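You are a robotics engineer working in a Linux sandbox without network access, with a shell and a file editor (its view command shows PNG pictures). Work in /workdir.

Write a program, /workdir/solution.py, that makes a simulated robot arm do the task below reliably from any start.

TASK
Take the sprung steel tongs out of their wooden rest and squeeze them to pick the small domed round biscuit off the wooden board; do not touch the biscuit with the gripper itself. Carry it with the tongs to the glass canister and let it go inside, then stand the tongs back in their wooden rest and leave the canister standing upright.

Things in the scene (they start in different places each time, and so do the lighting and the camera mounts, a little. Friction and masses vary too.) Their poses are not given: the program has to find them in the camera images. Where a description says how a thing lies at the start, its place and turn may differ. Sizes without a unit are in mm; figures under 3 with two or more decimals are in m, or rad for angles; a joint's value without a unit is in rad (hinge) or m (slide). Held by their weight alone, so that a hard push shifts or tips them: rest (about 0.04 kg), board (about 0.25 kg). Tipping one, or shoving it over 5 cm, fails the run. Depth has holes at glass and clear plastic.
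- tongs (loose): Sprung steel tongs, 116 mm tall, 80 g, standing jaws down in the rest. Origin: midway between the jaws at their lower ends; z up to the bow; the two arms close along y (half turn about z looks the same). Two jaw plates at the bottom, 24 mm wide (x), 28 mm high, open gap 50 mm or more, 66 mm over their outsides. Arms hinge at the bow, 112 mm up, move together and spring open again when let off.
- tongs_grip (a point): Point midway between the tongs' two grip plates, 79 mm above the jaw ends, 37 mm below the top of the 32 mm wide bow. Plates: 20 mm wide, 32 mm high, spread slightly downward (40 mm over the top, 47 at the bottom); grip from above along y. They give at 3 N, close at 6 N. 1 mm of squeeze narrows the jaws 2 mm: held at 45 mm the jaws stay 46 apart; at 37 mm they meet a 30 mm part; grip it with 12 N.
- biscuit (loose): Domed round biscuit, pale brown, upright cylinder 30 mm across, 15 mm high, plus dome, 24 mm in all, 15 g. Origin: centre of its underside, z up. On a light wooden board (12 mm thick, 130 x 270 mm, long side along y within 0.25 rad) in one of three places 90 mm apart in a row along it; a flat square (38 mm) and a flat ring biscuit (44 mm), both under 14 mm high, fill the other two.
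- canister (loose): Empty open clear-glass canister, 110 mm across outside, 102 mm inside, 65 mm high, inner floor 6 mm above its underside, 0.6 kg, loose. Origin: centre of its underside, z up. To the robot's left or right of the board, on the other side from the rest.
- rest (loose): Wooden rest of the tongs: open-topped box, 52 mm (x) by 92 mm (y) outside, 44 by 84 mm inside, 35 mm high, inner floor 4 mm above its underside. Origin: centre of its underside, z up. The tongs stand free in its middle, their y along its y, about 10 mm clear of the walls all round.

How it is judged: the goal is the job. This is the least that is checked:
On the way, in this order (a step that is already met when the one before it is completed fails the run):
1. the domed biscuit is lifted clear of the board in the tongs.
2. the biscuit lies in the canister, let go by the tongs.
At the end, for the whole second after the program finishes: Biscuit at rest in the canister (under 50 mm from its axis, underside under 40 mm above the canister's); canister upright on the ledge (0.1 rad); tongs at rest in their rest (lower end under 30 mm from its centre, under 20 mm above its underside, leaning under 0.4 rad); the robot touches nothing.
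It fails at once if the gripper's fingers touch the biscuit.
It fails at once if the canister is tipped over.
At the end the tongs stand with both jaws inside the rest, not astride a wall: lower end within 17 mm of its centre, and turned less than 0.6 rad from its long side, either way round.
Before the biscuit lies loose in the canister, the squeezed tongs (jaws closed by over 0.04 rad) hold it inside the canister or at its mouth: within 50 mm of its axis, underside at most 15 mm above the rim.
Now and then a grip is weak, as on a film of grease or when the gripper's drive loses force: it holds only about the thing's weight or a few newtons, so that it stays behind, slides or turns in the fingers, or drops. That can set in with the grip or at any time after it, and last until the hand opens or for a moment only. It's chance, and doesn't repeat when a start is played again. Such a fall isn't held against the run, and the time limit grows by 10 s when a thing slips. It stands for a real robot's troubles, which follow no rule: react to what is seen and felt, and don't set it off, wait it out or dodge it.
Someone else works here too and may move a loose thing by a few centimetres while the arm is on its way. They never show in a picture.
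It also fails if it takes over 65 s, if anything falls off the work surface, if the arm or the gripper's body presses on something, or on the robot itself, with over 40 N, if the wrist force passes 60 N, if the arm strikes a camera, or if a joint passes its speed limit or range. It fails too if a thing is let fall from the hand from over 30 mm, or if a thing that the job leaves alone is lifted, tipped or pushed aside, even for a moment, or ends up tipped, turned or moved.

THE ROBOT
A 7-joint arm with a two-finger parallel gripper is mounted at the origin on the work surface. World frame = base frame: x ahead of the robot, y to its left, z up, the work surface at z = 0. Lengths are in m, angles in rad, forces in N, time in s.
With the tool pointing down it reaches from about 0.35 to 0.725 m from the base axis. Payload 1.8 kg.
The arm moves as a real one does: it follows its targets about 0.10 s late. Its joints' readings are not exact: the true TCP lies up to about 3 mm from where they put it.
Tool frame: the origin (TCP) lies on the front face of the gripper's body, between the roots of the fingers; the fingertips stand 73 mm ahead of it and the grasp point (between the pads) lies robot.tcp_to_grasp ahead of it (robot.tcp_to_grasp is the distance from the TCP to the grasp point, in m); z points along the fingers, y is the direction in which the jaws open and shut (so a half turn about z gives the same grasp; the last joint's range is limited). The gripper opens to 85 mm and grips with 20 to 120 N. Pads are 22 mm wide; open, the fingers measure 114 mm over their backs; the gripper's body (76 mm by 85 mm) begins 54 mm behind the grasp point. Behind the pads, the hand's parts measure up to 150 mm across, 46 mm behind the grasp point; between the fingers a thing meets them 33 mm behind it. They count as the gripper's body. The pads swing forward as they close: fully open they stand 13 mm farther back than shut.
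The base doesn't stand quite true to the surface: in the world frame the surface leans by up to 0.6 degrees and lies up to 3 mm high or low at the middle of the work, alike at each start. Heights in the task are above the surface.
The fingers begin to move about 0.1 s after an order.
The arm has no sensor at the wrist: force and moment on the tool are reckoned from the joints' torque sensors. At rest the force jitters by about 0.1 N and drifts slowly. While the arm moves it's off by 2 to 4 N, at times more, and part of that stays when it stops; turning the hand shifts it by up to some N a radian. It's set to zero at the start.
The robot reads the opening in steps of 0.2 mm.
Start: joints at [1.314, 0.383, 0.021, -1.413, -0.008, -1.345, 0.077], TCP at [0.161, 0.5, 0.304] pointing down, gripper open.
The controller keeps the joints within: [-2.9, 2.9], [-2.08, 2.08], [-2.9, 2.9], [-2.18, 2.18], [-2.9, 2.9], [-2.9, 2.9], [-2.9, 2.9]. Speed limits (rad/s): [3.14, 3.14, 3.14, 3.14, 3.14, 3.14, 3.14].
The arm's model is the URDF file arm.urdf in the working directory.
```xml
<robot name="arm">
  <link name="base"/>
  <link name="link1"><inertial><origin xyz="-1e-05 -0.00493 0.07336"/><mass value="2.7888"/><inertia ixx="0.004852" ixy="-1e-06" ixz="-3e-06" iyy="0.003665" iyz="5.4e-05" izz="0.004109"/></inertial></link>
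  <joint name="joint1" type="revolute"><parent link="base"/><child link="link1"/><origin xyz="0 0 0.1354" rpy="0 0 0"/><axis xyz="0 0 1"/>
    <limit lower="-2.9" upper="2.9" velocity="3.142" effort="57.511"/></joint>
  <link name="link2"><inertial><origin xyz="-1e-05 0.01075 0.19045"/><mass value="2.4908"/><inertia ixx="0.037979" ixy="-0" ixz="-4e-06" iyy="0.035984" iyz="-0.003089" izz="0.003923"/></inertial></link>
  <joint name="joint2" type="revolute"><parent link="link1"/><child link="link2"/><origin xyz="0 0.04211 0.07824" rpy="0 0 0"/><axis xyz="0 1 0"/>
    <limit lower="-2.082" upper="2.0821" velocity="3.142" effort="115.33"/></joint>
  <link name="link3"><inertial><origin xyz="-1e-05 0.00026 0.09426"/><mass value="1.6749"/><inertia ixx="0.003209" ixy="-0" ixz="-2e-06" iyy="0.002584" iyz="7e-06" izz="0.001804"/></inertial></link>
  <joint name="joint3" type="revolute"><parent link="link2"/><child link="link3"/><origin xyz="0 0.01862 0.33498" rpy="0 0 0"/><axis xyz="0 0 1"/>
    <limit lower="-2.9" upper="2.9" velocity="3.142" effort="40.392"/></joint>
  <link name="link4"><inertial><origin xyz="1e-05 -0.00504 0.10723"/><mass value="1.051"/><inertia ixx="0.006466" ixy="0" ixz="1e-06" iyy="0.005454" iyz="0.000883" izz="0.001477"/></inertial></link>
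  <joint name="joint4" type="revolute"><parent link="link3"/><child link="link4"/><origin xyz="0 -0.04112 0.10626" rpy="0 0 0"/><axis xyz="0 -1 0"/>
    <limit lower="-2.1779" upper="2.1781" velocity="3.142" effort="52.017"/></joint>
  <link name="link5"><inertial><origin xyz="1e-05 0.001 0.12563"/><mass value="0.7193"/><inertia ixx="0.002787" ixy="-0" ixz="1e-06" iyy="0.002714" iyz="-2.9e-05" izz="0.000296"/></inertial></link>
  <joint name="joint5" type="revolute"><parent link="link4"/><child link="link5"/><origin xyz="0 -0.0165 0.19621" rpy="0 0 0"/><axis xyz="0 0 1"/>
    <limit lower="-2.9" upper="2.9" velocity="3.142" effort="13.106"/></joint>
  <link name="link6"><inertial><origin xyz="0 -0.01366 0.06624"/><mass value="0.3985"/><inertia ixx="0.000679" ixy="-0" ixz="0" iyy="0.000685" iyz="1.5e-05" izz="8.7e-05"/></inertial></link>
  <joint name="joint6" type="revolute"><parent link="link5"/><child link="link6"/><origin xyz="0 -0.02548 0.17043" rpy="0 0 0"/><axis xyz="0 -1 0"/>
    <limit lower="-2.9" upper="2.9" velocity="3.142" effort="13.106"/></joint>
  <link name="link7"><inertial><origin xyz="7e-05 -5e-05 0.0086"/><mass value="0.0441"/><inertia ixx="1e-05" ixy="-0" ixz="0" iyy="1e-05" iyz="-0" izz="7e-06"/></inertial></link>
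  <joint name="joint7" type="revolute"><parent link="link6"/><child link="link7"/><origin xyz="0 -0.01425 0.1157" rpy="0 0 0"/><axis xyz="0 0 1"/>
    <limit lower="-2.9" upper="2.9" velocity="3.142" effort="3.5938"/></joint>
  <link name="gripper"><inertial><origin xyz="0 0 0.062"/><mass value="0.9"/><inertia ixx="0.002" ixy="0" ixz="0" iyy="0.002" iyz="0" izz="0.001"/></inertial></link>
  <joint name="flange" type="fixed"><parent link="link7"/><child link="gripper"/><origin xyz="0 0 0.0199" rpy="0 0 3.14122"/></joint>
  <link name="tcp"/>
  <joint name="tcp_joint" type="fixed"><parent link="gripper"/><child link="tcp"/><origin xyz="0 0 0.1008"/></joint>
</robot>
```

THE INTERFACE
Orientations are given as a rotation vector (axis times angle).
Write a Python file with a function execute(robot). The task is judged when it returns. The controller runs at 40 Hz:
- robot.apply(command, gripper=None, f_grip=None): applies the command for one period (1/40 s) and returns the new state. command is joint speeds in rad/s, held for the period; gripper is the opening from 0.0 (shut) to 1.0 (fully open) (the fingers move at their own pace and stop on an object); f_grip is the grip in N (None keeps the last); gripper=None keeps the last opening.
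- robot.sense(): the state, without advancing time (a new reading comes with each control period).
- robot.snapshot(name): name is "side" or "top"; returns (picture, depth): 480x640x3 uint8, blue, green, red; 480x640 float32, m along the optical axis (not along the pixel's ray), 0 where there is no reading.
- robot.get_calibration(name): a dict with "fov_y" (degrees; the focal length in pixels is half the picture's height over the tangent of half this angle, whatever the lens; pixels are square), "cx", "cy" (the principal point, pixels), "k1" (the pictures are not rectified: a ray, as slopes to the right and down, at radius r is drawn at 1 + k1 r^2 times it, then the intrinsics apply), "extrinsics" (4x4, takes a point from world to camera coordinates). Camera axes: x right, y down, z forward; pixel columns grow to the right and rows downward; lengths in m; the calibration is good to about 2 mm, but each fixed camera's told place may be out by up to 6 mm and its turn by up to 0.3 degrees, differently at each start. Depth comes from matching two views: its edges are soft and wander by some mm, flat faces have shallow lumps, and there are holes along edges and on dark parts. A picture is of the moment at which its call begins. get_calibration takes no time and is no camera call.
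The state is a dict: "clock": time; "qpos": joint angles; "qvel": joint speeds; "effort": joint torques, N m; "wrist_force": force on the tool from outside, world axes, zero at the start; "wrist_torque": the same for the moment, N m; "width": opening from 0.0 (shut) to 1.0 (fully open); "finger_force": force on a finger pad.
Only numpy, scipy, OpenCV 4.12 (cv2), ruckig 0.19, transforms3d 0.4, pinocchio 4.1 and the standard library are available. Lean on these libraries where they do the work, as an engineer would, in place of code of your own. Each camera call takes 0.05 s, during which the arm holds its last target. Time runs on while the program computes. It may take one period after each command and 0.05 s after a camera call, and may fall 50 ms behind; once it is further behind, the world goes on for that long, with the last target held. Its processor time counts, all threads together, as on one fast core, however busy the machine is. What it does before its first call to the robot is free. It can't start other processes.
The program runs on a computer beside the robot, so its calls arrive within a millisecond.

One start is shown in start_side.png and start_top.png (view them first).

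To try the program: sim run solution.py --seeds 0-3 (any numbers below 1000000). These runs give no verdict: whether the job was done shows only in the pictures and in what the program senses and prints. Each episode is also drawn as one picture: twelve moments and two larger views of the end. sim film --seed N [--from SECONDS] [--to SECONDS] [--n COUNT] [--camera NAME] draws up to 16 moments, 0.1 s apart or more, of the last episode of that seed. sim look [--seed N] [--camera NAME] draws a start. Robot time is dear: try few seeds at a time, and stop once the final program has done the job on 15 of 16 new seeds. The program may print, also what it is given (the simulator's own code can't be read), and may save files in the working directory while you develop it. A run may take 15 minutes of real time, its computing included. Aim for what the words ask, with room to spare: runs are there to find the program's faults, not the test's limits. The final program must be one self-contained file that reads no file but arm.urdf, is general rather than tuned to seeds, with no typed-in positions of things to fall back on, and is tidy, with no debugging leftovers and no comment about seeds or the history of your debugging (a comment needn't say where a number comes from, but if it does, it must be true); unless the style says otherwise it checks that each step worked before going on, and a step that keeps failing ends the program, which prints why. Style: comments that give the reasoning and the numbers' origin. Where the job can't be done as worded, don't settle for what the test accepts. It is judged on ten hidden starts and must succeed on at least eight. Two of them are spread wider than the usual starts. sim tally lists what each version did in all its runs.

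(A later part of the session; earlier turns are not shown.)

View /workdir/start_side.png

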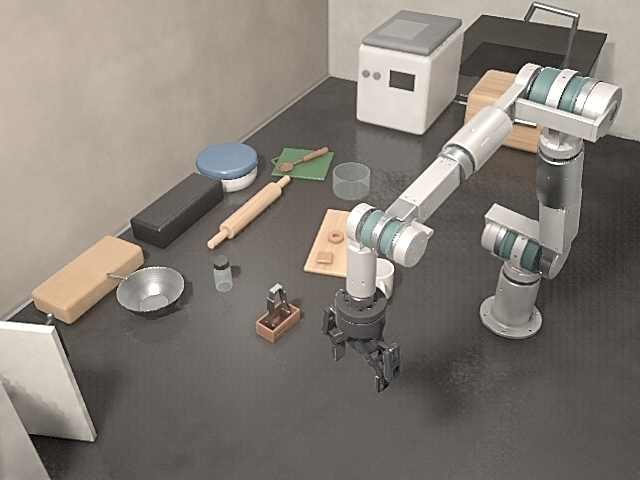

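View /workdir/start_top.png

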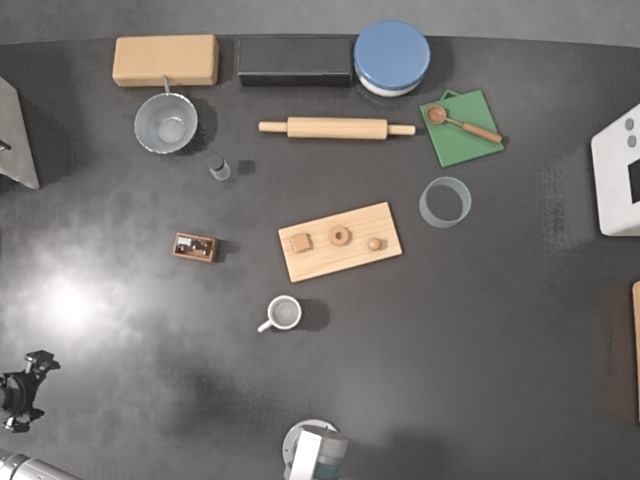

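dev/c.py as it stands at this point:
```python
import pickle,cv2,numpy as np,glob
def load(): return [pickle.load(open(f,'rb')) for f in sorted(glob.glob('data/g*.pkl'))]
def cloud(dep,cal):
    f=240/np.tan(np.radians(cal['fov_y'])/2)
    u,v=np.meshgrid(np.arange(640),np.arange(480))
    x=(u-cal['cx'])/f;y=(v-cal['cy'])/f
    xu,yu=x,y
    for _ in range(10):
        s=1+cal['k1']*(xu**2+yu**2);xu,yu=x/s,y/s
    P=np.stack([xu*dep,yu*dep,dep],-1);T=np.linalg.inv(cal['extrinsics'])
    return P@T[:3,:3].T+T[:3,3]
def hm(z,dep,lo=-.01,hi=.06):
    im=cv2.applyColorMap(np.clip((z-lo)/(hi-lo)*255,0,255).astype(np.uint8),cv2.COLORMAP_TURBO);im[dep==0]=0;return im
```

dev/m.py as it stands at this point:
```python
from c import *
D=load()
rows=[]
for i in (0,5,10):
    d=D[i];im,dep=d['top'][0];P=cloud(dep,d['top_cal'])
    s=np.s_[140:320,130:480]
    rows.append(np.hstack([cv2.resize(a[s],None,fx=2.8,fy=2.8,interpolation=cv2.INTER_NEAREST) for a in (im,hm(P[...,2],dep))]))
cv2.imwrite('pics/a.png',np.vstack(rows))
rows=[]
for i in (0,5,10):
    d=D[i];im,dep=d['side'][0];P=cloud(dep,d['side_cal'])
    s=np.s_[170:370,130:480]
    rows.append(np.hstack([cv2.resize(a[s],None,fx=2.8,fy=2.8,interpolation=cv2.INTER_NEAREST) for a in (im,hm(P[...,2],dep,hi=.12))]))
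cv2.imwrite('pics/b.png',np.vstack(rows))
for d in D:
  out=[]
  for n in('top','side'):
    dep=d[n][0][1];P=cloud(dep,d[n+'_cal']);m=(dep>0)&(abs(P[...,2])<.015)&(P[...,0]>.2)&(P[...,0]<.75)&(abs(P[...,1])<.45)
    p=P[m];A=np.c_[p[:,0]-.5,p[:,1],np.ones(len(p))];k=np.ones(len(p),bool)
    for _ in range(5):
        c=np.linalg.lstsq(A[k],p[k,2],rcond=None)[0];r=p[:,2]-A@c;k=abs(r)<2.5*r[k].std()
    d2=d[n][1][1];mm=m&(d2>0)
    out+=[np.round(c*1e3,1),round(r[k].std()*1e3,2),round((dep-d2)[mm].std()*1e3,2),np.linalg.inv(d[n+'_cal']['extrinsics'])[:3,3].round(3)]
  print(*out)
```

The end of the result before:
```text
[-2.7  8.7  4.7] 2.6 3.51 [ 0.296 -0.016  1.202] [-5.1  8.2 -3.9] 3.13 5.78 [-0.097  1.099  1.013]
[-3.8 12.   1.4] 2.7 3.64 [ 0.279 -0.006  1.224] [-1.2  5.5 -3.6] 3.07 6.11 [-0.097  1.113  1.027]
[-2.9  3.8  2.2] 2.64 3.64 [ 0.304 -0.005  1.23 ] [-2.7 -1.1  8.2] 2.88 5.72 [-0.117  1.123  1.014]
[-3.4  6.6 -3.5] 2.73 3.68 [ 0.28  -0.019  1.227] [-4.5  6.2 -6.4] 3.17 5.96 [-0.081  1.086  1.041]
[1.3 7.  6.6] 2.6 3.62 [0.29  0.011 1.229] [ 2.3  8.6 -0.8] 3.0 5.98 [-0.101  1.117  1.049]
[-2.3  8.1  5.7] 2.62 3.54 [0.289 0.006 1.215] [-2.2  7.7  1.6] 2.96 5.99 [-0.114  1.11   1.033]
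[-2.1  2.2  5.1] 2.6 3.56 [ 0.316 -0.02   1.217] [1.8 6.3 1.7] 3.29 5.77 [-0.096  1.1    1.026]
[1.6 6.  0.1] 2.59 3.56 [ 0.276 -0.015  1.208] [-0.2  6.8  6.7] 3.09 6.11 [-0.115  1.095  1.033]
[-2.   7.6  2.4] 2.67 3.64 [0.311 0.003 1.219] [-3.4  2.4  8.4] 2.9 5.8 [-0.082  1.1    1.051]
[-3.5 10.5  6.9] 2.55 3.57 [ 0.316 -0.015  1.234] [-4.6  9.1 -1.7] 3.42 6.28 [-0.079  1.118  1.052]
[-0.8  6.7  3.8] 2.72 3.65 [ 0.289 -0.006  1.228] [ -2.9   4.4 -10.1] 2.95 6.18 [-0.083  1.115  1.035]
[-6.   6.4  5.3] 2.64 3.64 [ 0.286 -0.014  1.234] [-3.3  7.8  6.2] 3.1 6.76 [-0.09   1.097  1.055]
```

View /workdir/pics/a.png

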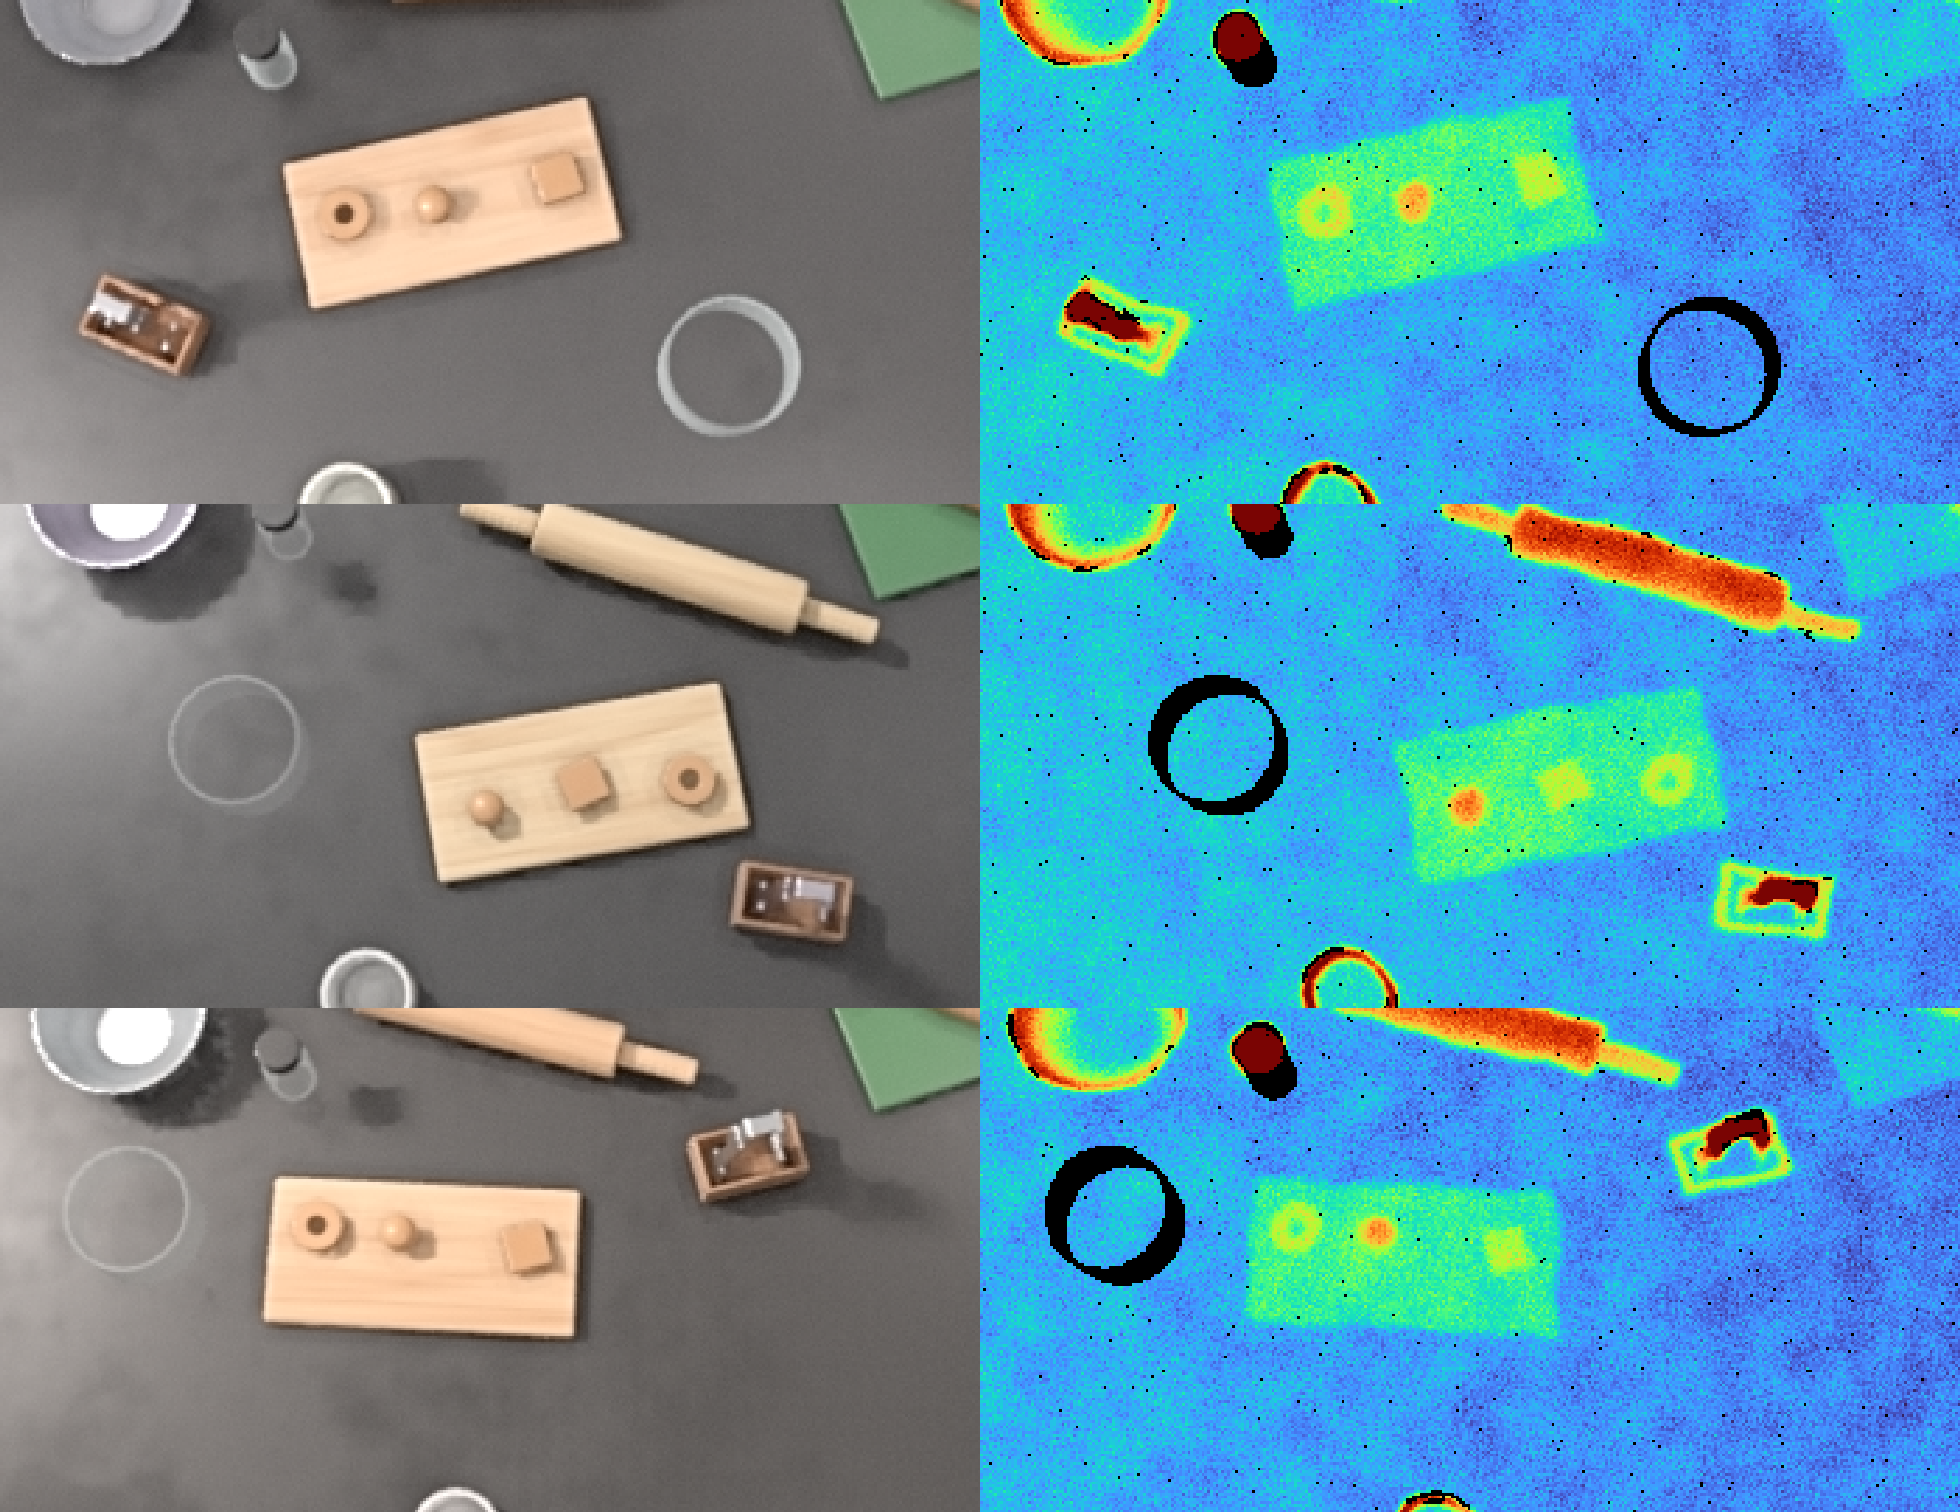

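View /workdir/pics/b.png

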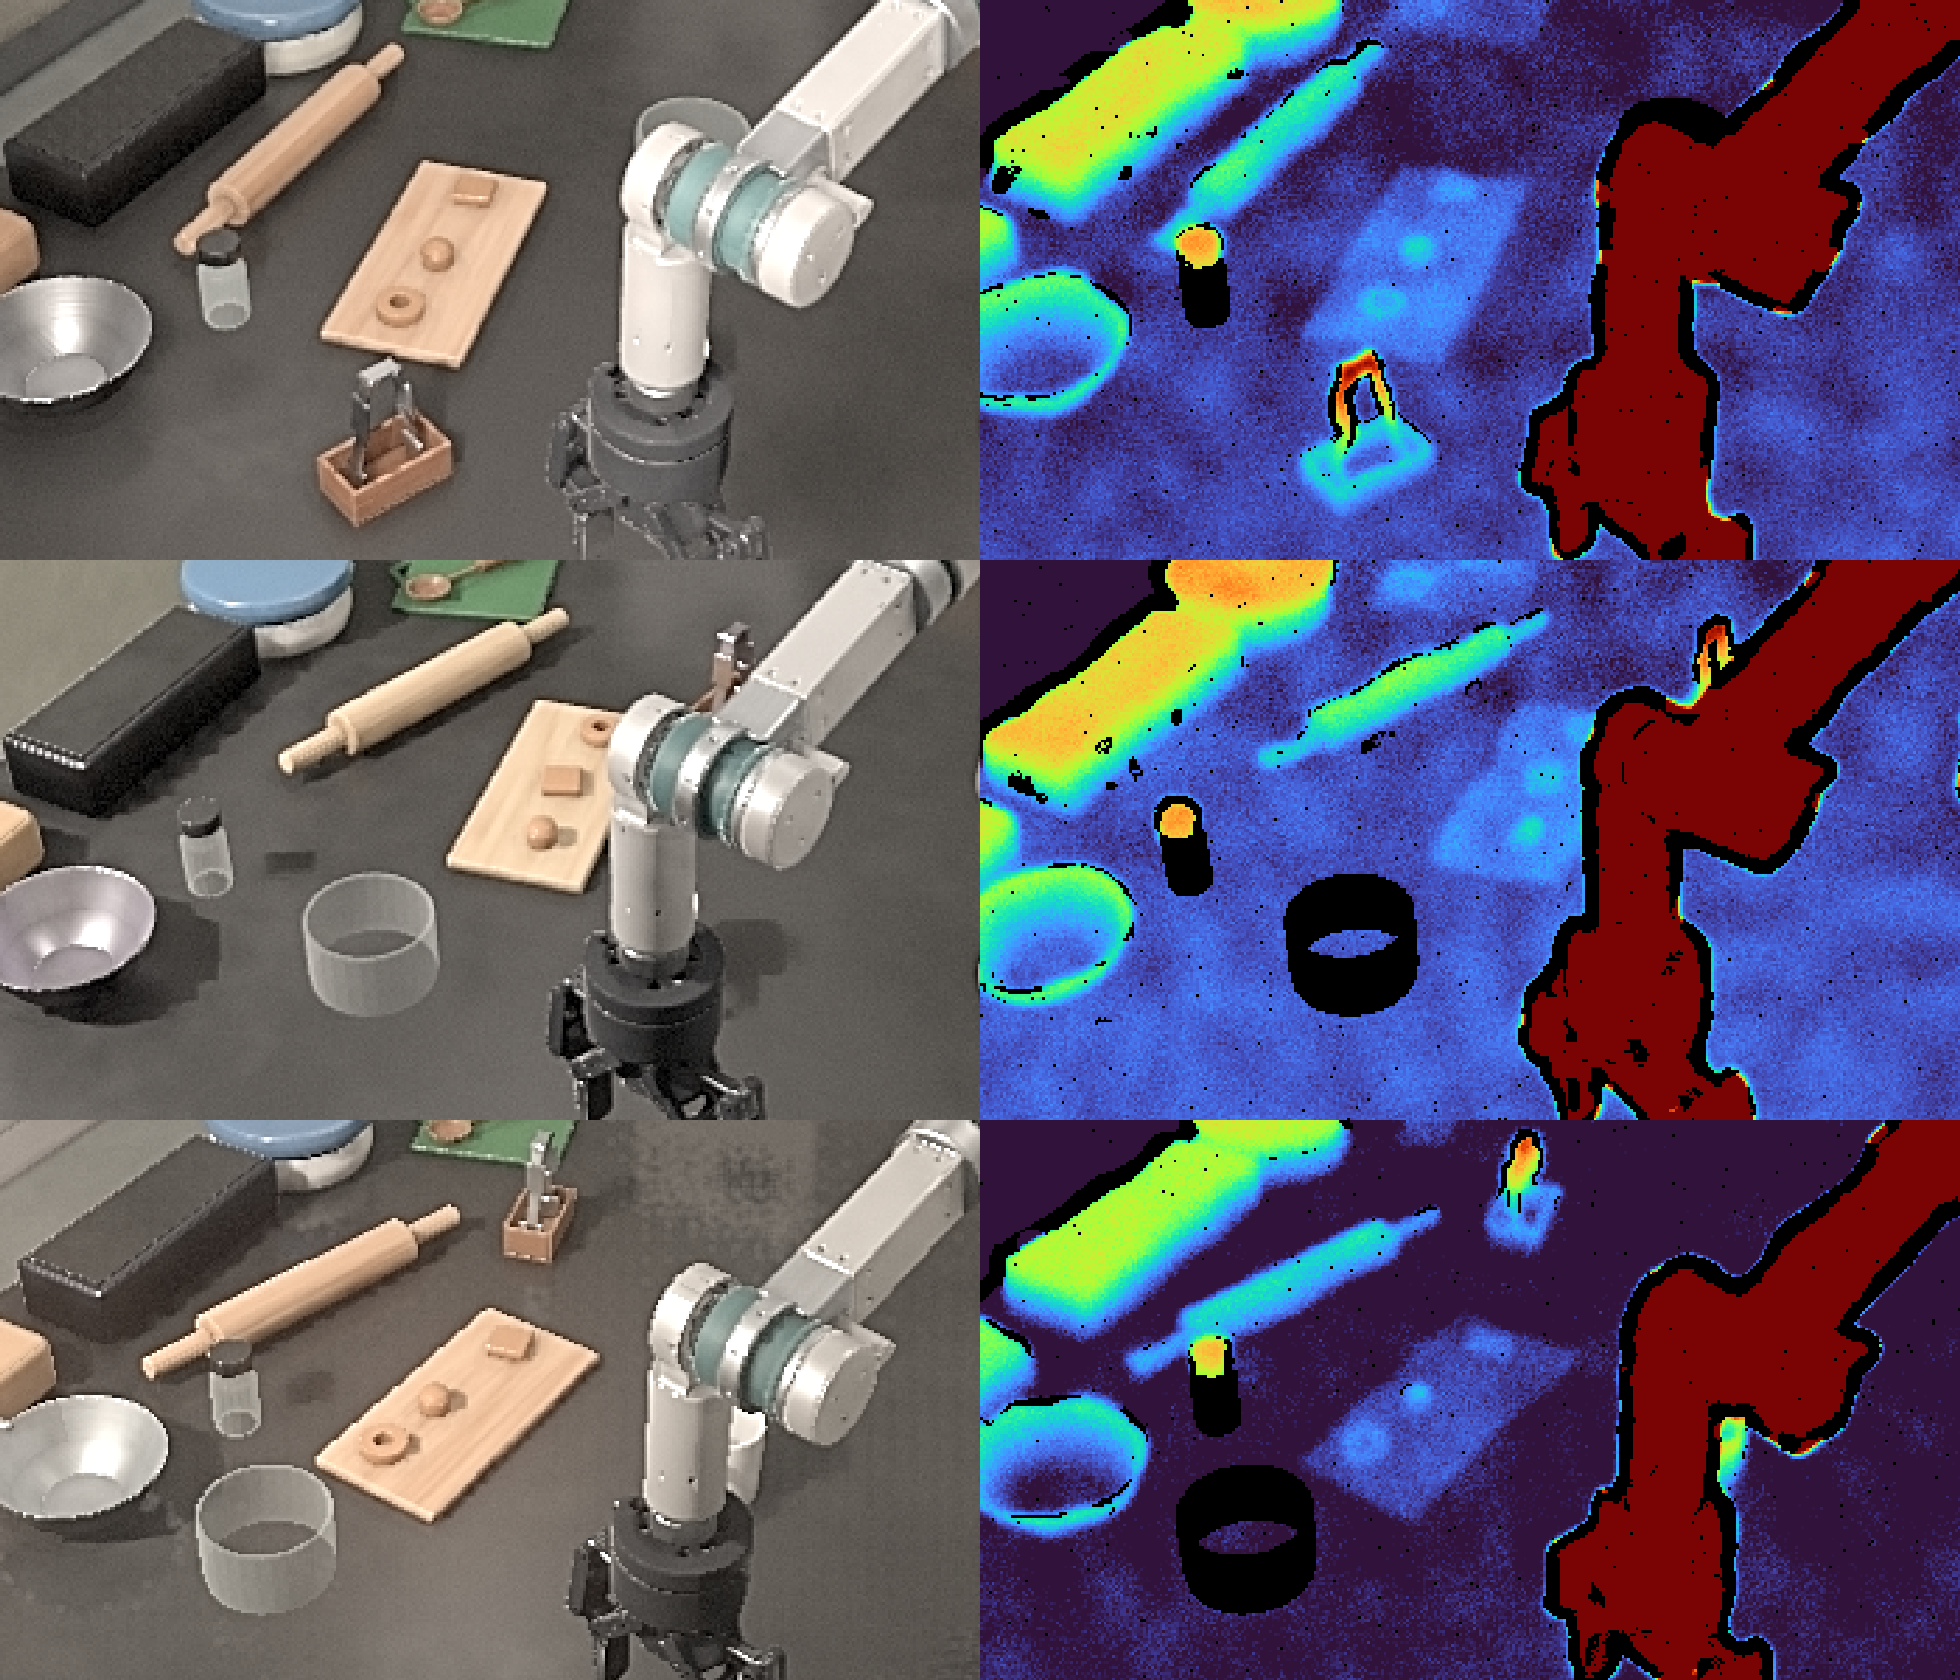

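```bash
cd /workdir; cat > dev/m.py <<'E'
from c import *
D=load()
rows=[]
for i in (0,1,5,6,10):
  d=D[i];row=[]
  for n,s in (('top',np.s_[160:300,140:440]),('side',np.s_[200:370,190:390])):
    im=np.mean([x[0] for x in d[n]],0).astype(np.float32)+2
    b,g,r=cv2.split(np.log(im))
    f=380/im[s].shape[0]
    for a,lo,hi in ((r-g,0,.4),(r-b,0,.8)):
        row.append(cv2.resize(hm(a,a+9,lo,hi)[s],(int(im[s].shape[1]*f),380),interpolation=cv2.INTER_NEAREST))
  rows.append(np.hstack(row))
cv2.imwrite('pics/a.png',np.vstack(rows))
E
python dev/m.py
```

View /workdir/pics/a.png

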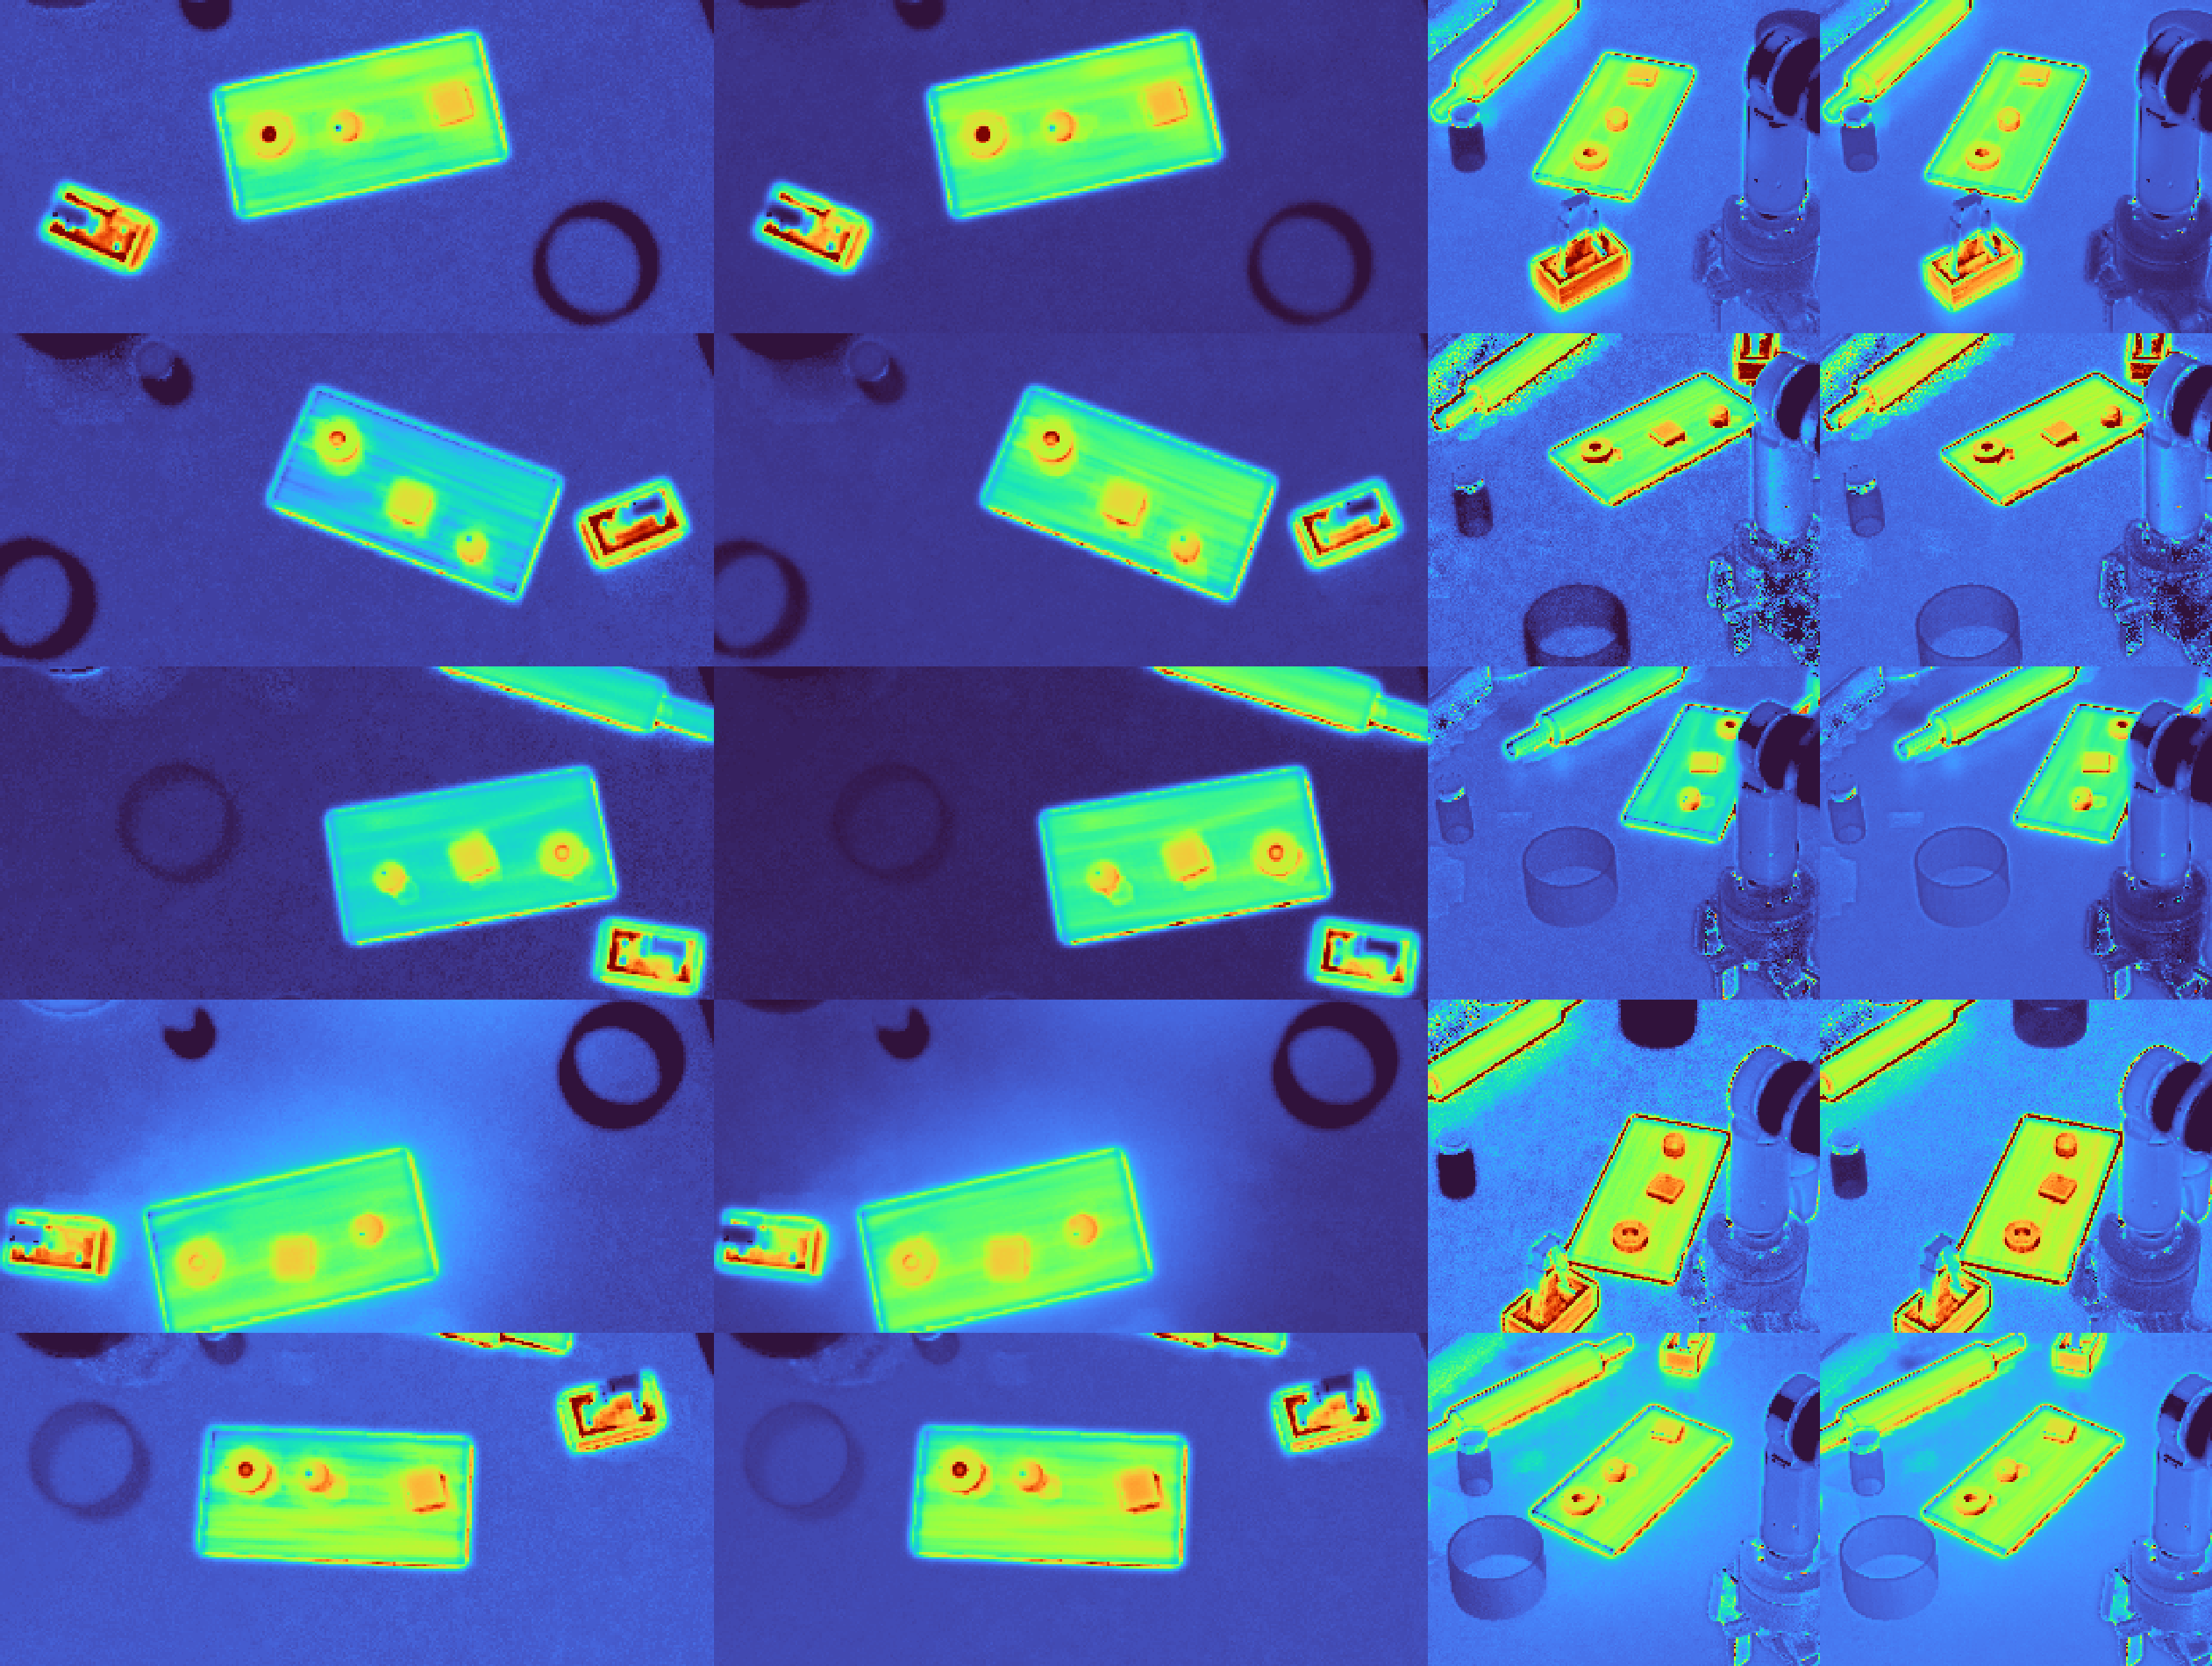

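```bash
cd /workdir; cat > dev/exp1.py <<'E'
import numpy as np, cv2, pickle, pinocchio as pin, sys, os
from ruckig import Ruckig, InputParameter, Trajectory
sys.path.insert(0,'/workdir/dev')
from c import cloud
DT=1/40
model=pin.buildModelFromUrdf('/workdir/arm.urdf');data=model.createData();F=model.getFrameId('tcp')
def fk(q):
    pin.framesForwardKinematics(model,data,q);return data.oMf[F].copy()
def Rz(y): return pin.rpy.rpyToMatrix(0,0,y)
DOWN=np.diag([-1.,1,-1])
def execute(robot):
    log=[];snaps=[]
    s=robot.sense();q=s['qpos'].copy();T=fk(q);Y=T.rotation[:,1]
    x=np.r_[T.translation,np.arctan2(-Y[0],Y[1])];print(x)
    st={'q':q,'x':x}
    def step(qn,g=None,f=None):
        s=robot.apply((qn-st['q'])/DT,g,f);st['q']=qn;log.append((s,qn.copy(),st['x'].copy()));return s
    def ik(x,q):
        G=pin.SE3(Rz(x[3])@DOWN,x[:3].copy())
        for _ in range(3):
            T=fk(q);e=np.r_[G.translation-T.translation,pin.log3(G.rotation@T.rotation.T)]
            J=pin.computeFrameJacobian(model,data,q,F,pin.LOCAL_WORLD_ALIGNED);Ji=np.linalg.pinv(J)
            n=np.zeros(7);n[2]=-.02*q[2]
            q=q+Ji@e+(n-Ji@J@n)
        return q
    def wait(t,g=None,f=None):
        for _ in range(int(t/DT)): s=step(st['q'],g,f)
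        return s
    def move(x,v=.4,stop=None):
        i=InputParameter(4);i.current_position=list(st['x']);i.target_position=list(x)
        i.max_velocity=[v,v,v,1.5];i.max_acceleration=[1,1,1,4];i.max_jerk=[6,6,6,25]
        tr=Trajectory(4);Ruckig(4).calculate(i,tr)
        for t in np.arange(DT,tr.duration+DT,DT):
            st['x']=np.array(tr.at_time(min(t,tr.duration))[0]);s=step(ik(st['x'],st['q']))
            if stop and stop(s): print('stopped',st['x']);return
    def snap(tag):
        s=wait(.3);snaps.append((tag,s,robot.snapshot('top'),robot.snapshot('side')))
        print(tag,round(s['clock'],2),'w',round(s['width']*85,1),'ff',round(s['finger_force'],2),s['wrist_force'].round(2),'err',((fk(s['qpos']).translation-st['x'][:3])*1e3).round(1))
    snap('start');im,dep=snaps[0][2];cal=robot.get_calibration('top');P=cloud(dep,cal)
    ws=(dep>0)&(P[...,0]>.33)&(P[...,0]<.68)&(abs(P[...,1])<.42)
    p=P[ws&(abs(P[...,2])<.015)];A=np.c_[p[:,:2],np.ones(len(p))];k=np.ones(len(p),bool)
    for _ in range(6):
        c=np.linalg.lstsq(A[k],p[k,2],rcond=None)[0];r=p[:,2]-A@c;k=abs(r)<2*r[k].std()
    H=P[...,2]-P[...,:2]@c[:2]-c[2];zs=lambda p:-.0022*(p[0]-.5)+.0065*p[1]+.002
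    wood=np.log((im[...,2]+2.)/(im[...,0]+2.))>.3
    n,L,S,_=cv2.connectedComponentsWithStats((wood&ws).astype(np.uint8))
    for i in range(1,n):
        m=L==i
        if S[i,4]<300: continue
        if S[i,4]<1500:
            (cx,cy),(w,h),a=cv2.minAreaRect(P[m&(H>.02)&(H<.04)][:,:2].astype(np.float32))
            a=np.radians(a)+(np.pi/2 if w>h else 0);a=(a+np.pi/2)%np.pi-np.pi/2
            if abs(min(w,h)-.054)<.012: rest=np.array([cx,cy,a]);print('rest',rest,w,h)
        elif S[i,4]>4000:
            Hs=cv2.GaussianBlur(np.where(m,H,.012),(0,0),2);mm=m&(Hs>Hs.max()-.006);bis=P[mm].mean(0);print('bis',bis)
    holes=cv2.morphologyEx((dep==0).astype(np.uint8),cv2.MORPH_OPEN,np.ones((2,2)))
    n,L,S,C=cv2.connectedComponentsWithStats(cv2.dilate(holes,np.ones((3,3))))
    for i in range(1,n):
        if 46<S[i,2]<62 and 46<S[i,3]<62 and 120<C[i][1]<330:
            u,v=S[i,0]+S[i,2]//2,S[i,1]+S[i,3]//2;o=np.linalg.inv(cal['extrinsics'])[:3,3];can=P[v,u]+(o-P[v,u])*.032/1.2;print('can',can)
    def near(y): return y+np.pi*np.round((st['x'][3]-.9-y)/np.pi)
    ry=near(rest[2]);G=.0539;z0=zs(rest)
    move([*rest[:2],.28,ry]);snap('over rest')
    move([*rest[:2],.21,ry]);snap('over rest low');f0=log[-1][0]['wrist_force'].copy()
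    zg=z0+.004+.079+G+.004
    move([*rest[:2],zg,ry],.04,lambda s:s['wrist_force'][2]-f0[2]>8);snap('at tongs')
    for w in np.r_[np.linspace(85,52,12),np.linspace(52,43,20)]: wait(.026,w/85,20)
    snap('gripped')
    move([*rest[:2],.26,ry],.15);snap('lifted')
    by=ry+np.pi/3*np.sign(-1);by=-1.03+np.pi*np.round((ry+1.03)/np.pi)
    move([*bis[:2],.26,by]);snap('over bis')
    zb=zs(bis)+.012+.079+G+.004
    move([*bis[:2],zb+.035,by],.2);snap('bis low');f0=log[-1][0]['wrist_force'].copy()
    move([*bis[:2],zb-.006,by],.02,lambda s:s['wrist_force'][2]-f0[2]>3);snap('touch')
    move(st['x']+[0,0,.003,0])
    for w in (42,40,38,36,34,32): wait(.2,w/85);snap('sq%d'%w)
    move([*bis[:2],.26,by],.15);snap('bis lifted')
    move([*can[:2],.26,by]);snap('over can')
    move([*can[:2],zs(can)+.012+.079+G+.004,by],.1);snap('in can')
    for w in np.linspace(32,43,20): wait(.026,w/85)
    snap('released')
    move([*can[:2],.26,by],.15);snap('out')
    move([*rest[:2],.26,ry]);snap('over rest2')
    move([*rest[:2],zg+.001,ry],.08);snap('in rest')
    for w in np.linspace(43,85,30): wait(.026,w/85)
    move([*rest[:2],.28,ry],.15);snap('end')
    pickle.dump((log,snaps,cal,robot.get_calibration('side')),open('/workdir/data/e%d.pkl'%int(cal['cx']*1000),'wb'))
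E
sim run dev/exp1.py --seeds 0; ls pics data
```

```text
seed 0: stopped at 30.78 s: the program stopped with an error, or used up its computing time (30.78 s, 0.08 s of it while the program computed)
  peaks (forces smoothed over 0.04 s; joint_speed as a share of its limit): {'wrist_N': 14.88, 'joint_speed': 0.3}
  printed:
    Traceback (most recent call last):
      File "/workdir/dev/exp1.py", line 87, in execute
        pickle.dump((log,snaps,cal,robot.get_calibration('side')),open('/workdir/data/e%d.pkl'%int(cal['cx']*1000),'wb'))
        ~~~~~~~~~~~^^^^^^^^^^^^^^^^^^^^^^^^^^^^^^^^^^^^^^^^^^^^^^^^^^^^^^^^^^^^^^^^^^^^^^^^^^^^^^^^^^^^^^^^^^^^^^^^^^^^^^
    OSError: [Errno 27] File too large
    [ 0.15601763  0.50121289  0.29909145 -1.87546482]
    start 0.28 w 85.1 ff 0.0 [-0.55 -0.95 -0.58] err [-1.1  0.2 -0.2]
    bis [0.56988134 0.07425545 0.03741037]
    rest [ 0.46884766  0.31825545 -0.38021112] 0.09574481844902039 0.05238994583487511
    can [ 0.42576084 -0.17081814  0.03662468]
    over rest 2.38 w 85.1 ff 0.0 [ 2.19 -4.94 -2.39] err [ 1.4 -3.3  5.3]
    over rest low 3.48 w 85.1 ff 0.0 [ 2.66 -5.13  0.11] err [ 3.8 -3.8  5.6]
    at tongs 5.66 w 85.1 ff 0.0 [ 2.15 -5.15 -0.13] err [ 4.1 -3.4  5. ]
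    gripped 6.83 w 43.2 ff 5.06 [ 1.63 -4.65  2.9 ] err [ 4.4 -3.8  5.3]
    lifted 8.31 w 43.0 ff 3.61 [ 2.46 -4.71 -1.84] err [ 3.  -4.1  4.3]
    over bis 9.88 w 43.0 ff 3.61 [ 0.86 -8.25 -1.1 ] err [ 0.4 -2.9  5.4]
    bis low 11.01 w 43.0 ff 3.61 [ 1.06 -6.69 -0.15] err [ 1.9 -5.   5.3]
    stopped [ 0.56988134  0.07425545  0.14838362 -4.17159265]
    touch 13.33 w 43.0 ff 4.27 [ 0.33 -6.92  8.17] err [ 3.3 -6.4  7.6]
    sq42 14.18 w 42.1 ff 6.49 [ 1.26 -6.51 10.09] err [ 2.8 -6.2  4.8]
    sq40 14.76 w 40.3 ff 7.29 [ 1.12 -6.68 12.28] err [ 2.9 -6.4  5.1]
    sq38 15.33 w 38.2 ff 8.06 [ 0.79 -6.83 13.41] err [ 3.  -6.5  5.4]
    sq36 15.91 w 36.2 ff 11.74 [ 0.56 -6.8  14.19] err [ 2.9 -6.7  5.7]
    sq34 16.48 w 35.9 ff 20.33 [ 0.65 -7.01 14.69] err [ 2.9 -6.7  5.8]
    sq32 17.06 w 35.9 ff 20.33 [ 0.63 -6.75 14.75] err [ 2.9 -6.8  5.7]
    bis lifted 18.48 w 35.9 ff 20.16 [ 1.19 -7.71 -2.77] err [ 0.9 -4.9  4.3]
    over can 20.06 w 35.9 ff 20.16 [ 1.08 -6.58 -0.26] err [ 0.1 -4.   5.2]
    in can 21.81 w 35.9 ff 20.16 [ 1.03 -5.96 -1.73] err [-0.1 -4.9  4.2]
    released 22.68 w 43.0 ff 3.61 [ 1.24 -5.83 -1.72] err [-0.2 -4.9  4.2]
    out 24.11 w 43.0 ff 3.61 [ 1.01 -7.25 -3.31] err [-1.6 -4.6  3.6]
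    over rest2 26.28 w 43.0 ff 3.61 [ 2.01 -4.63 -0.9 ] err [ 3.2 -4.   5.5]
    in rest 28.33 w 43.0 ff 3.61 [ 1.66 -4.65 -0.67] err [ 4.2 -3.5  5. ]
    end 30.68 w 85.1 ff 0.0 [ 3.42 -4.89 -1.65] err [ 3.1 -4.5  4.5]
seed 0 drawn, picture: /workdir/pics/film_13_0.png
1 run
data:
e321579.pkl
g000.pkl
g001.pkl
g002.pkl
g003.pkl
g004.pkl
g005.pkl
g006.pkl
g007.pkl
g008.pkl
g009.pkl
g010.pkl
g011.pkl

pics:
a.png
all_side.png
all_top.png
b.png
film_13_0.png
```

View /workdir/pics/film_13_0.png

```bash
cd /workdir; ls -la data/e*; cat > dev/m.py <<'E'
import pickle
class U(pickle._Unpickler): pass
u=U(open('data/e321579.pkl','rb'))
try: u.load()
except Exception as e: print(repr(e))
def walk(x,d=0):
    if isinstance(x,list): print(' '*d,len(x),[type(y).__name__ for y in x[:6]])
for m in u.metastack+[u.stack]: walk(m)
log=u.metastack[0]
import numpy as np
allv=[y for m in u.metastack+[u.stack] for y in m]
log=[y for y in allv if isinstance(y,list) and len(y)>500][0]
sn=[y for y in allv if isinstance(y,tuple) and len(y)==4 and isinstance(y[0],str)]
print(len(log),[s[0] for s in sn]);pickle.dump((log,sn),open('data/e0.pkl','wb'))
E
python dev/m.py
```

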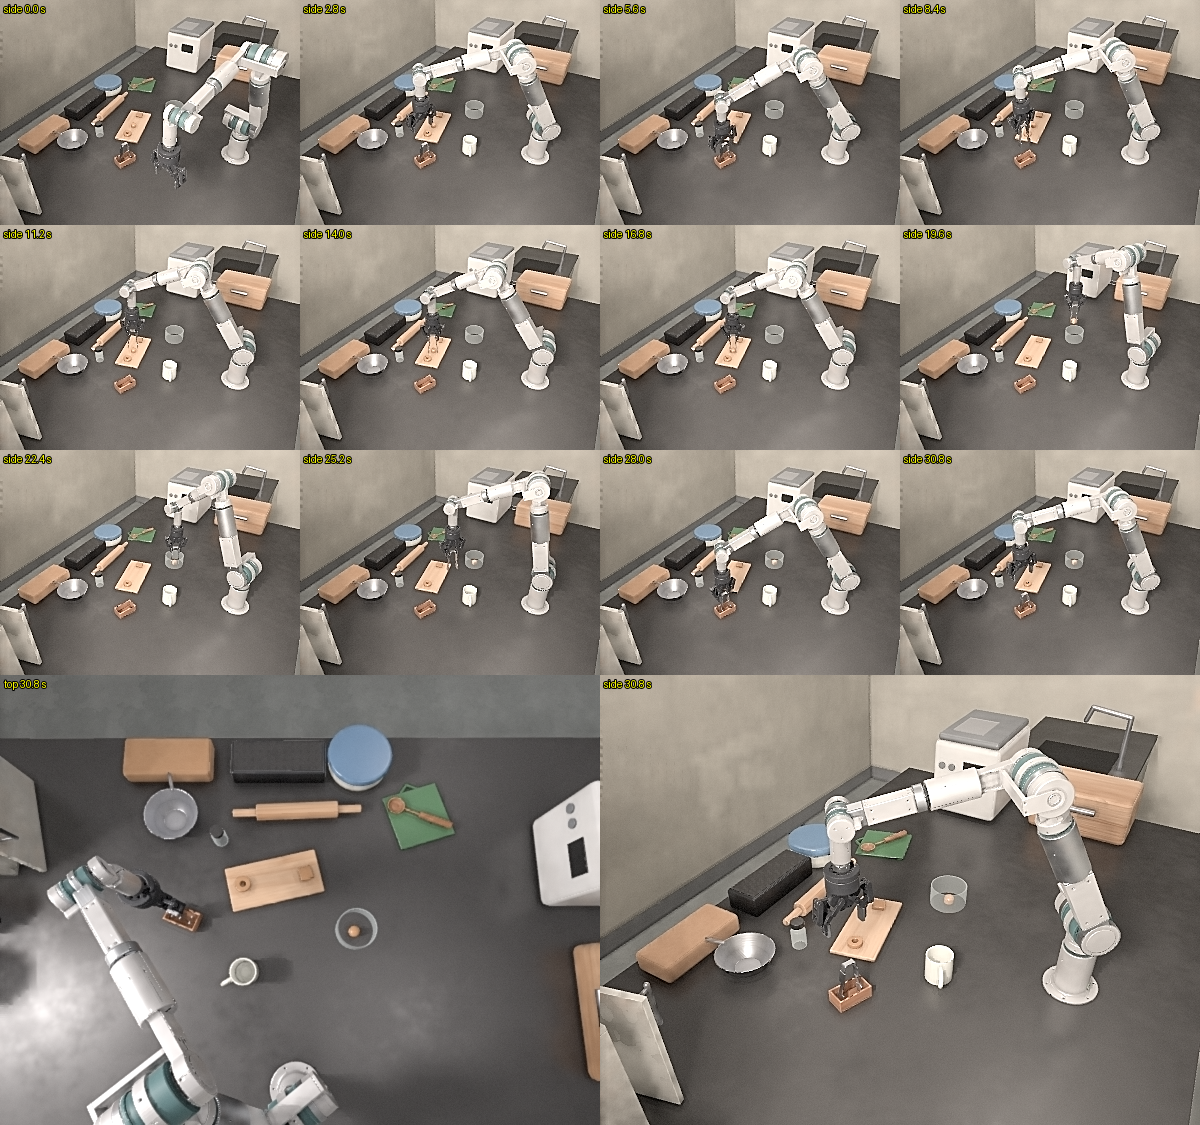

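```text
-rw-r--r-- 1 agent agent 67108864 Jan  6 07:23 data/e321579.pkl
EOFError()
 0 []
 2 ['list', 'list']
 15 ['tuple', 'tuple', 'tuple', 'tuple', 'tuple', 'tuple']
 4 ['str', 'dict', 'ndarray', 'ndarray']
 5 ['int', 'tuple', 'Float32DType', 'bool', 'bytes']
1136 ['start', 'over rest', 'over rest low', 'at tongs', 'gripped', 'lifted', 'over bis', 'bis low', 'touch', 'sq42', 'sq40', 'sq38', 'sq36', 'sq34', 'sq32']
```

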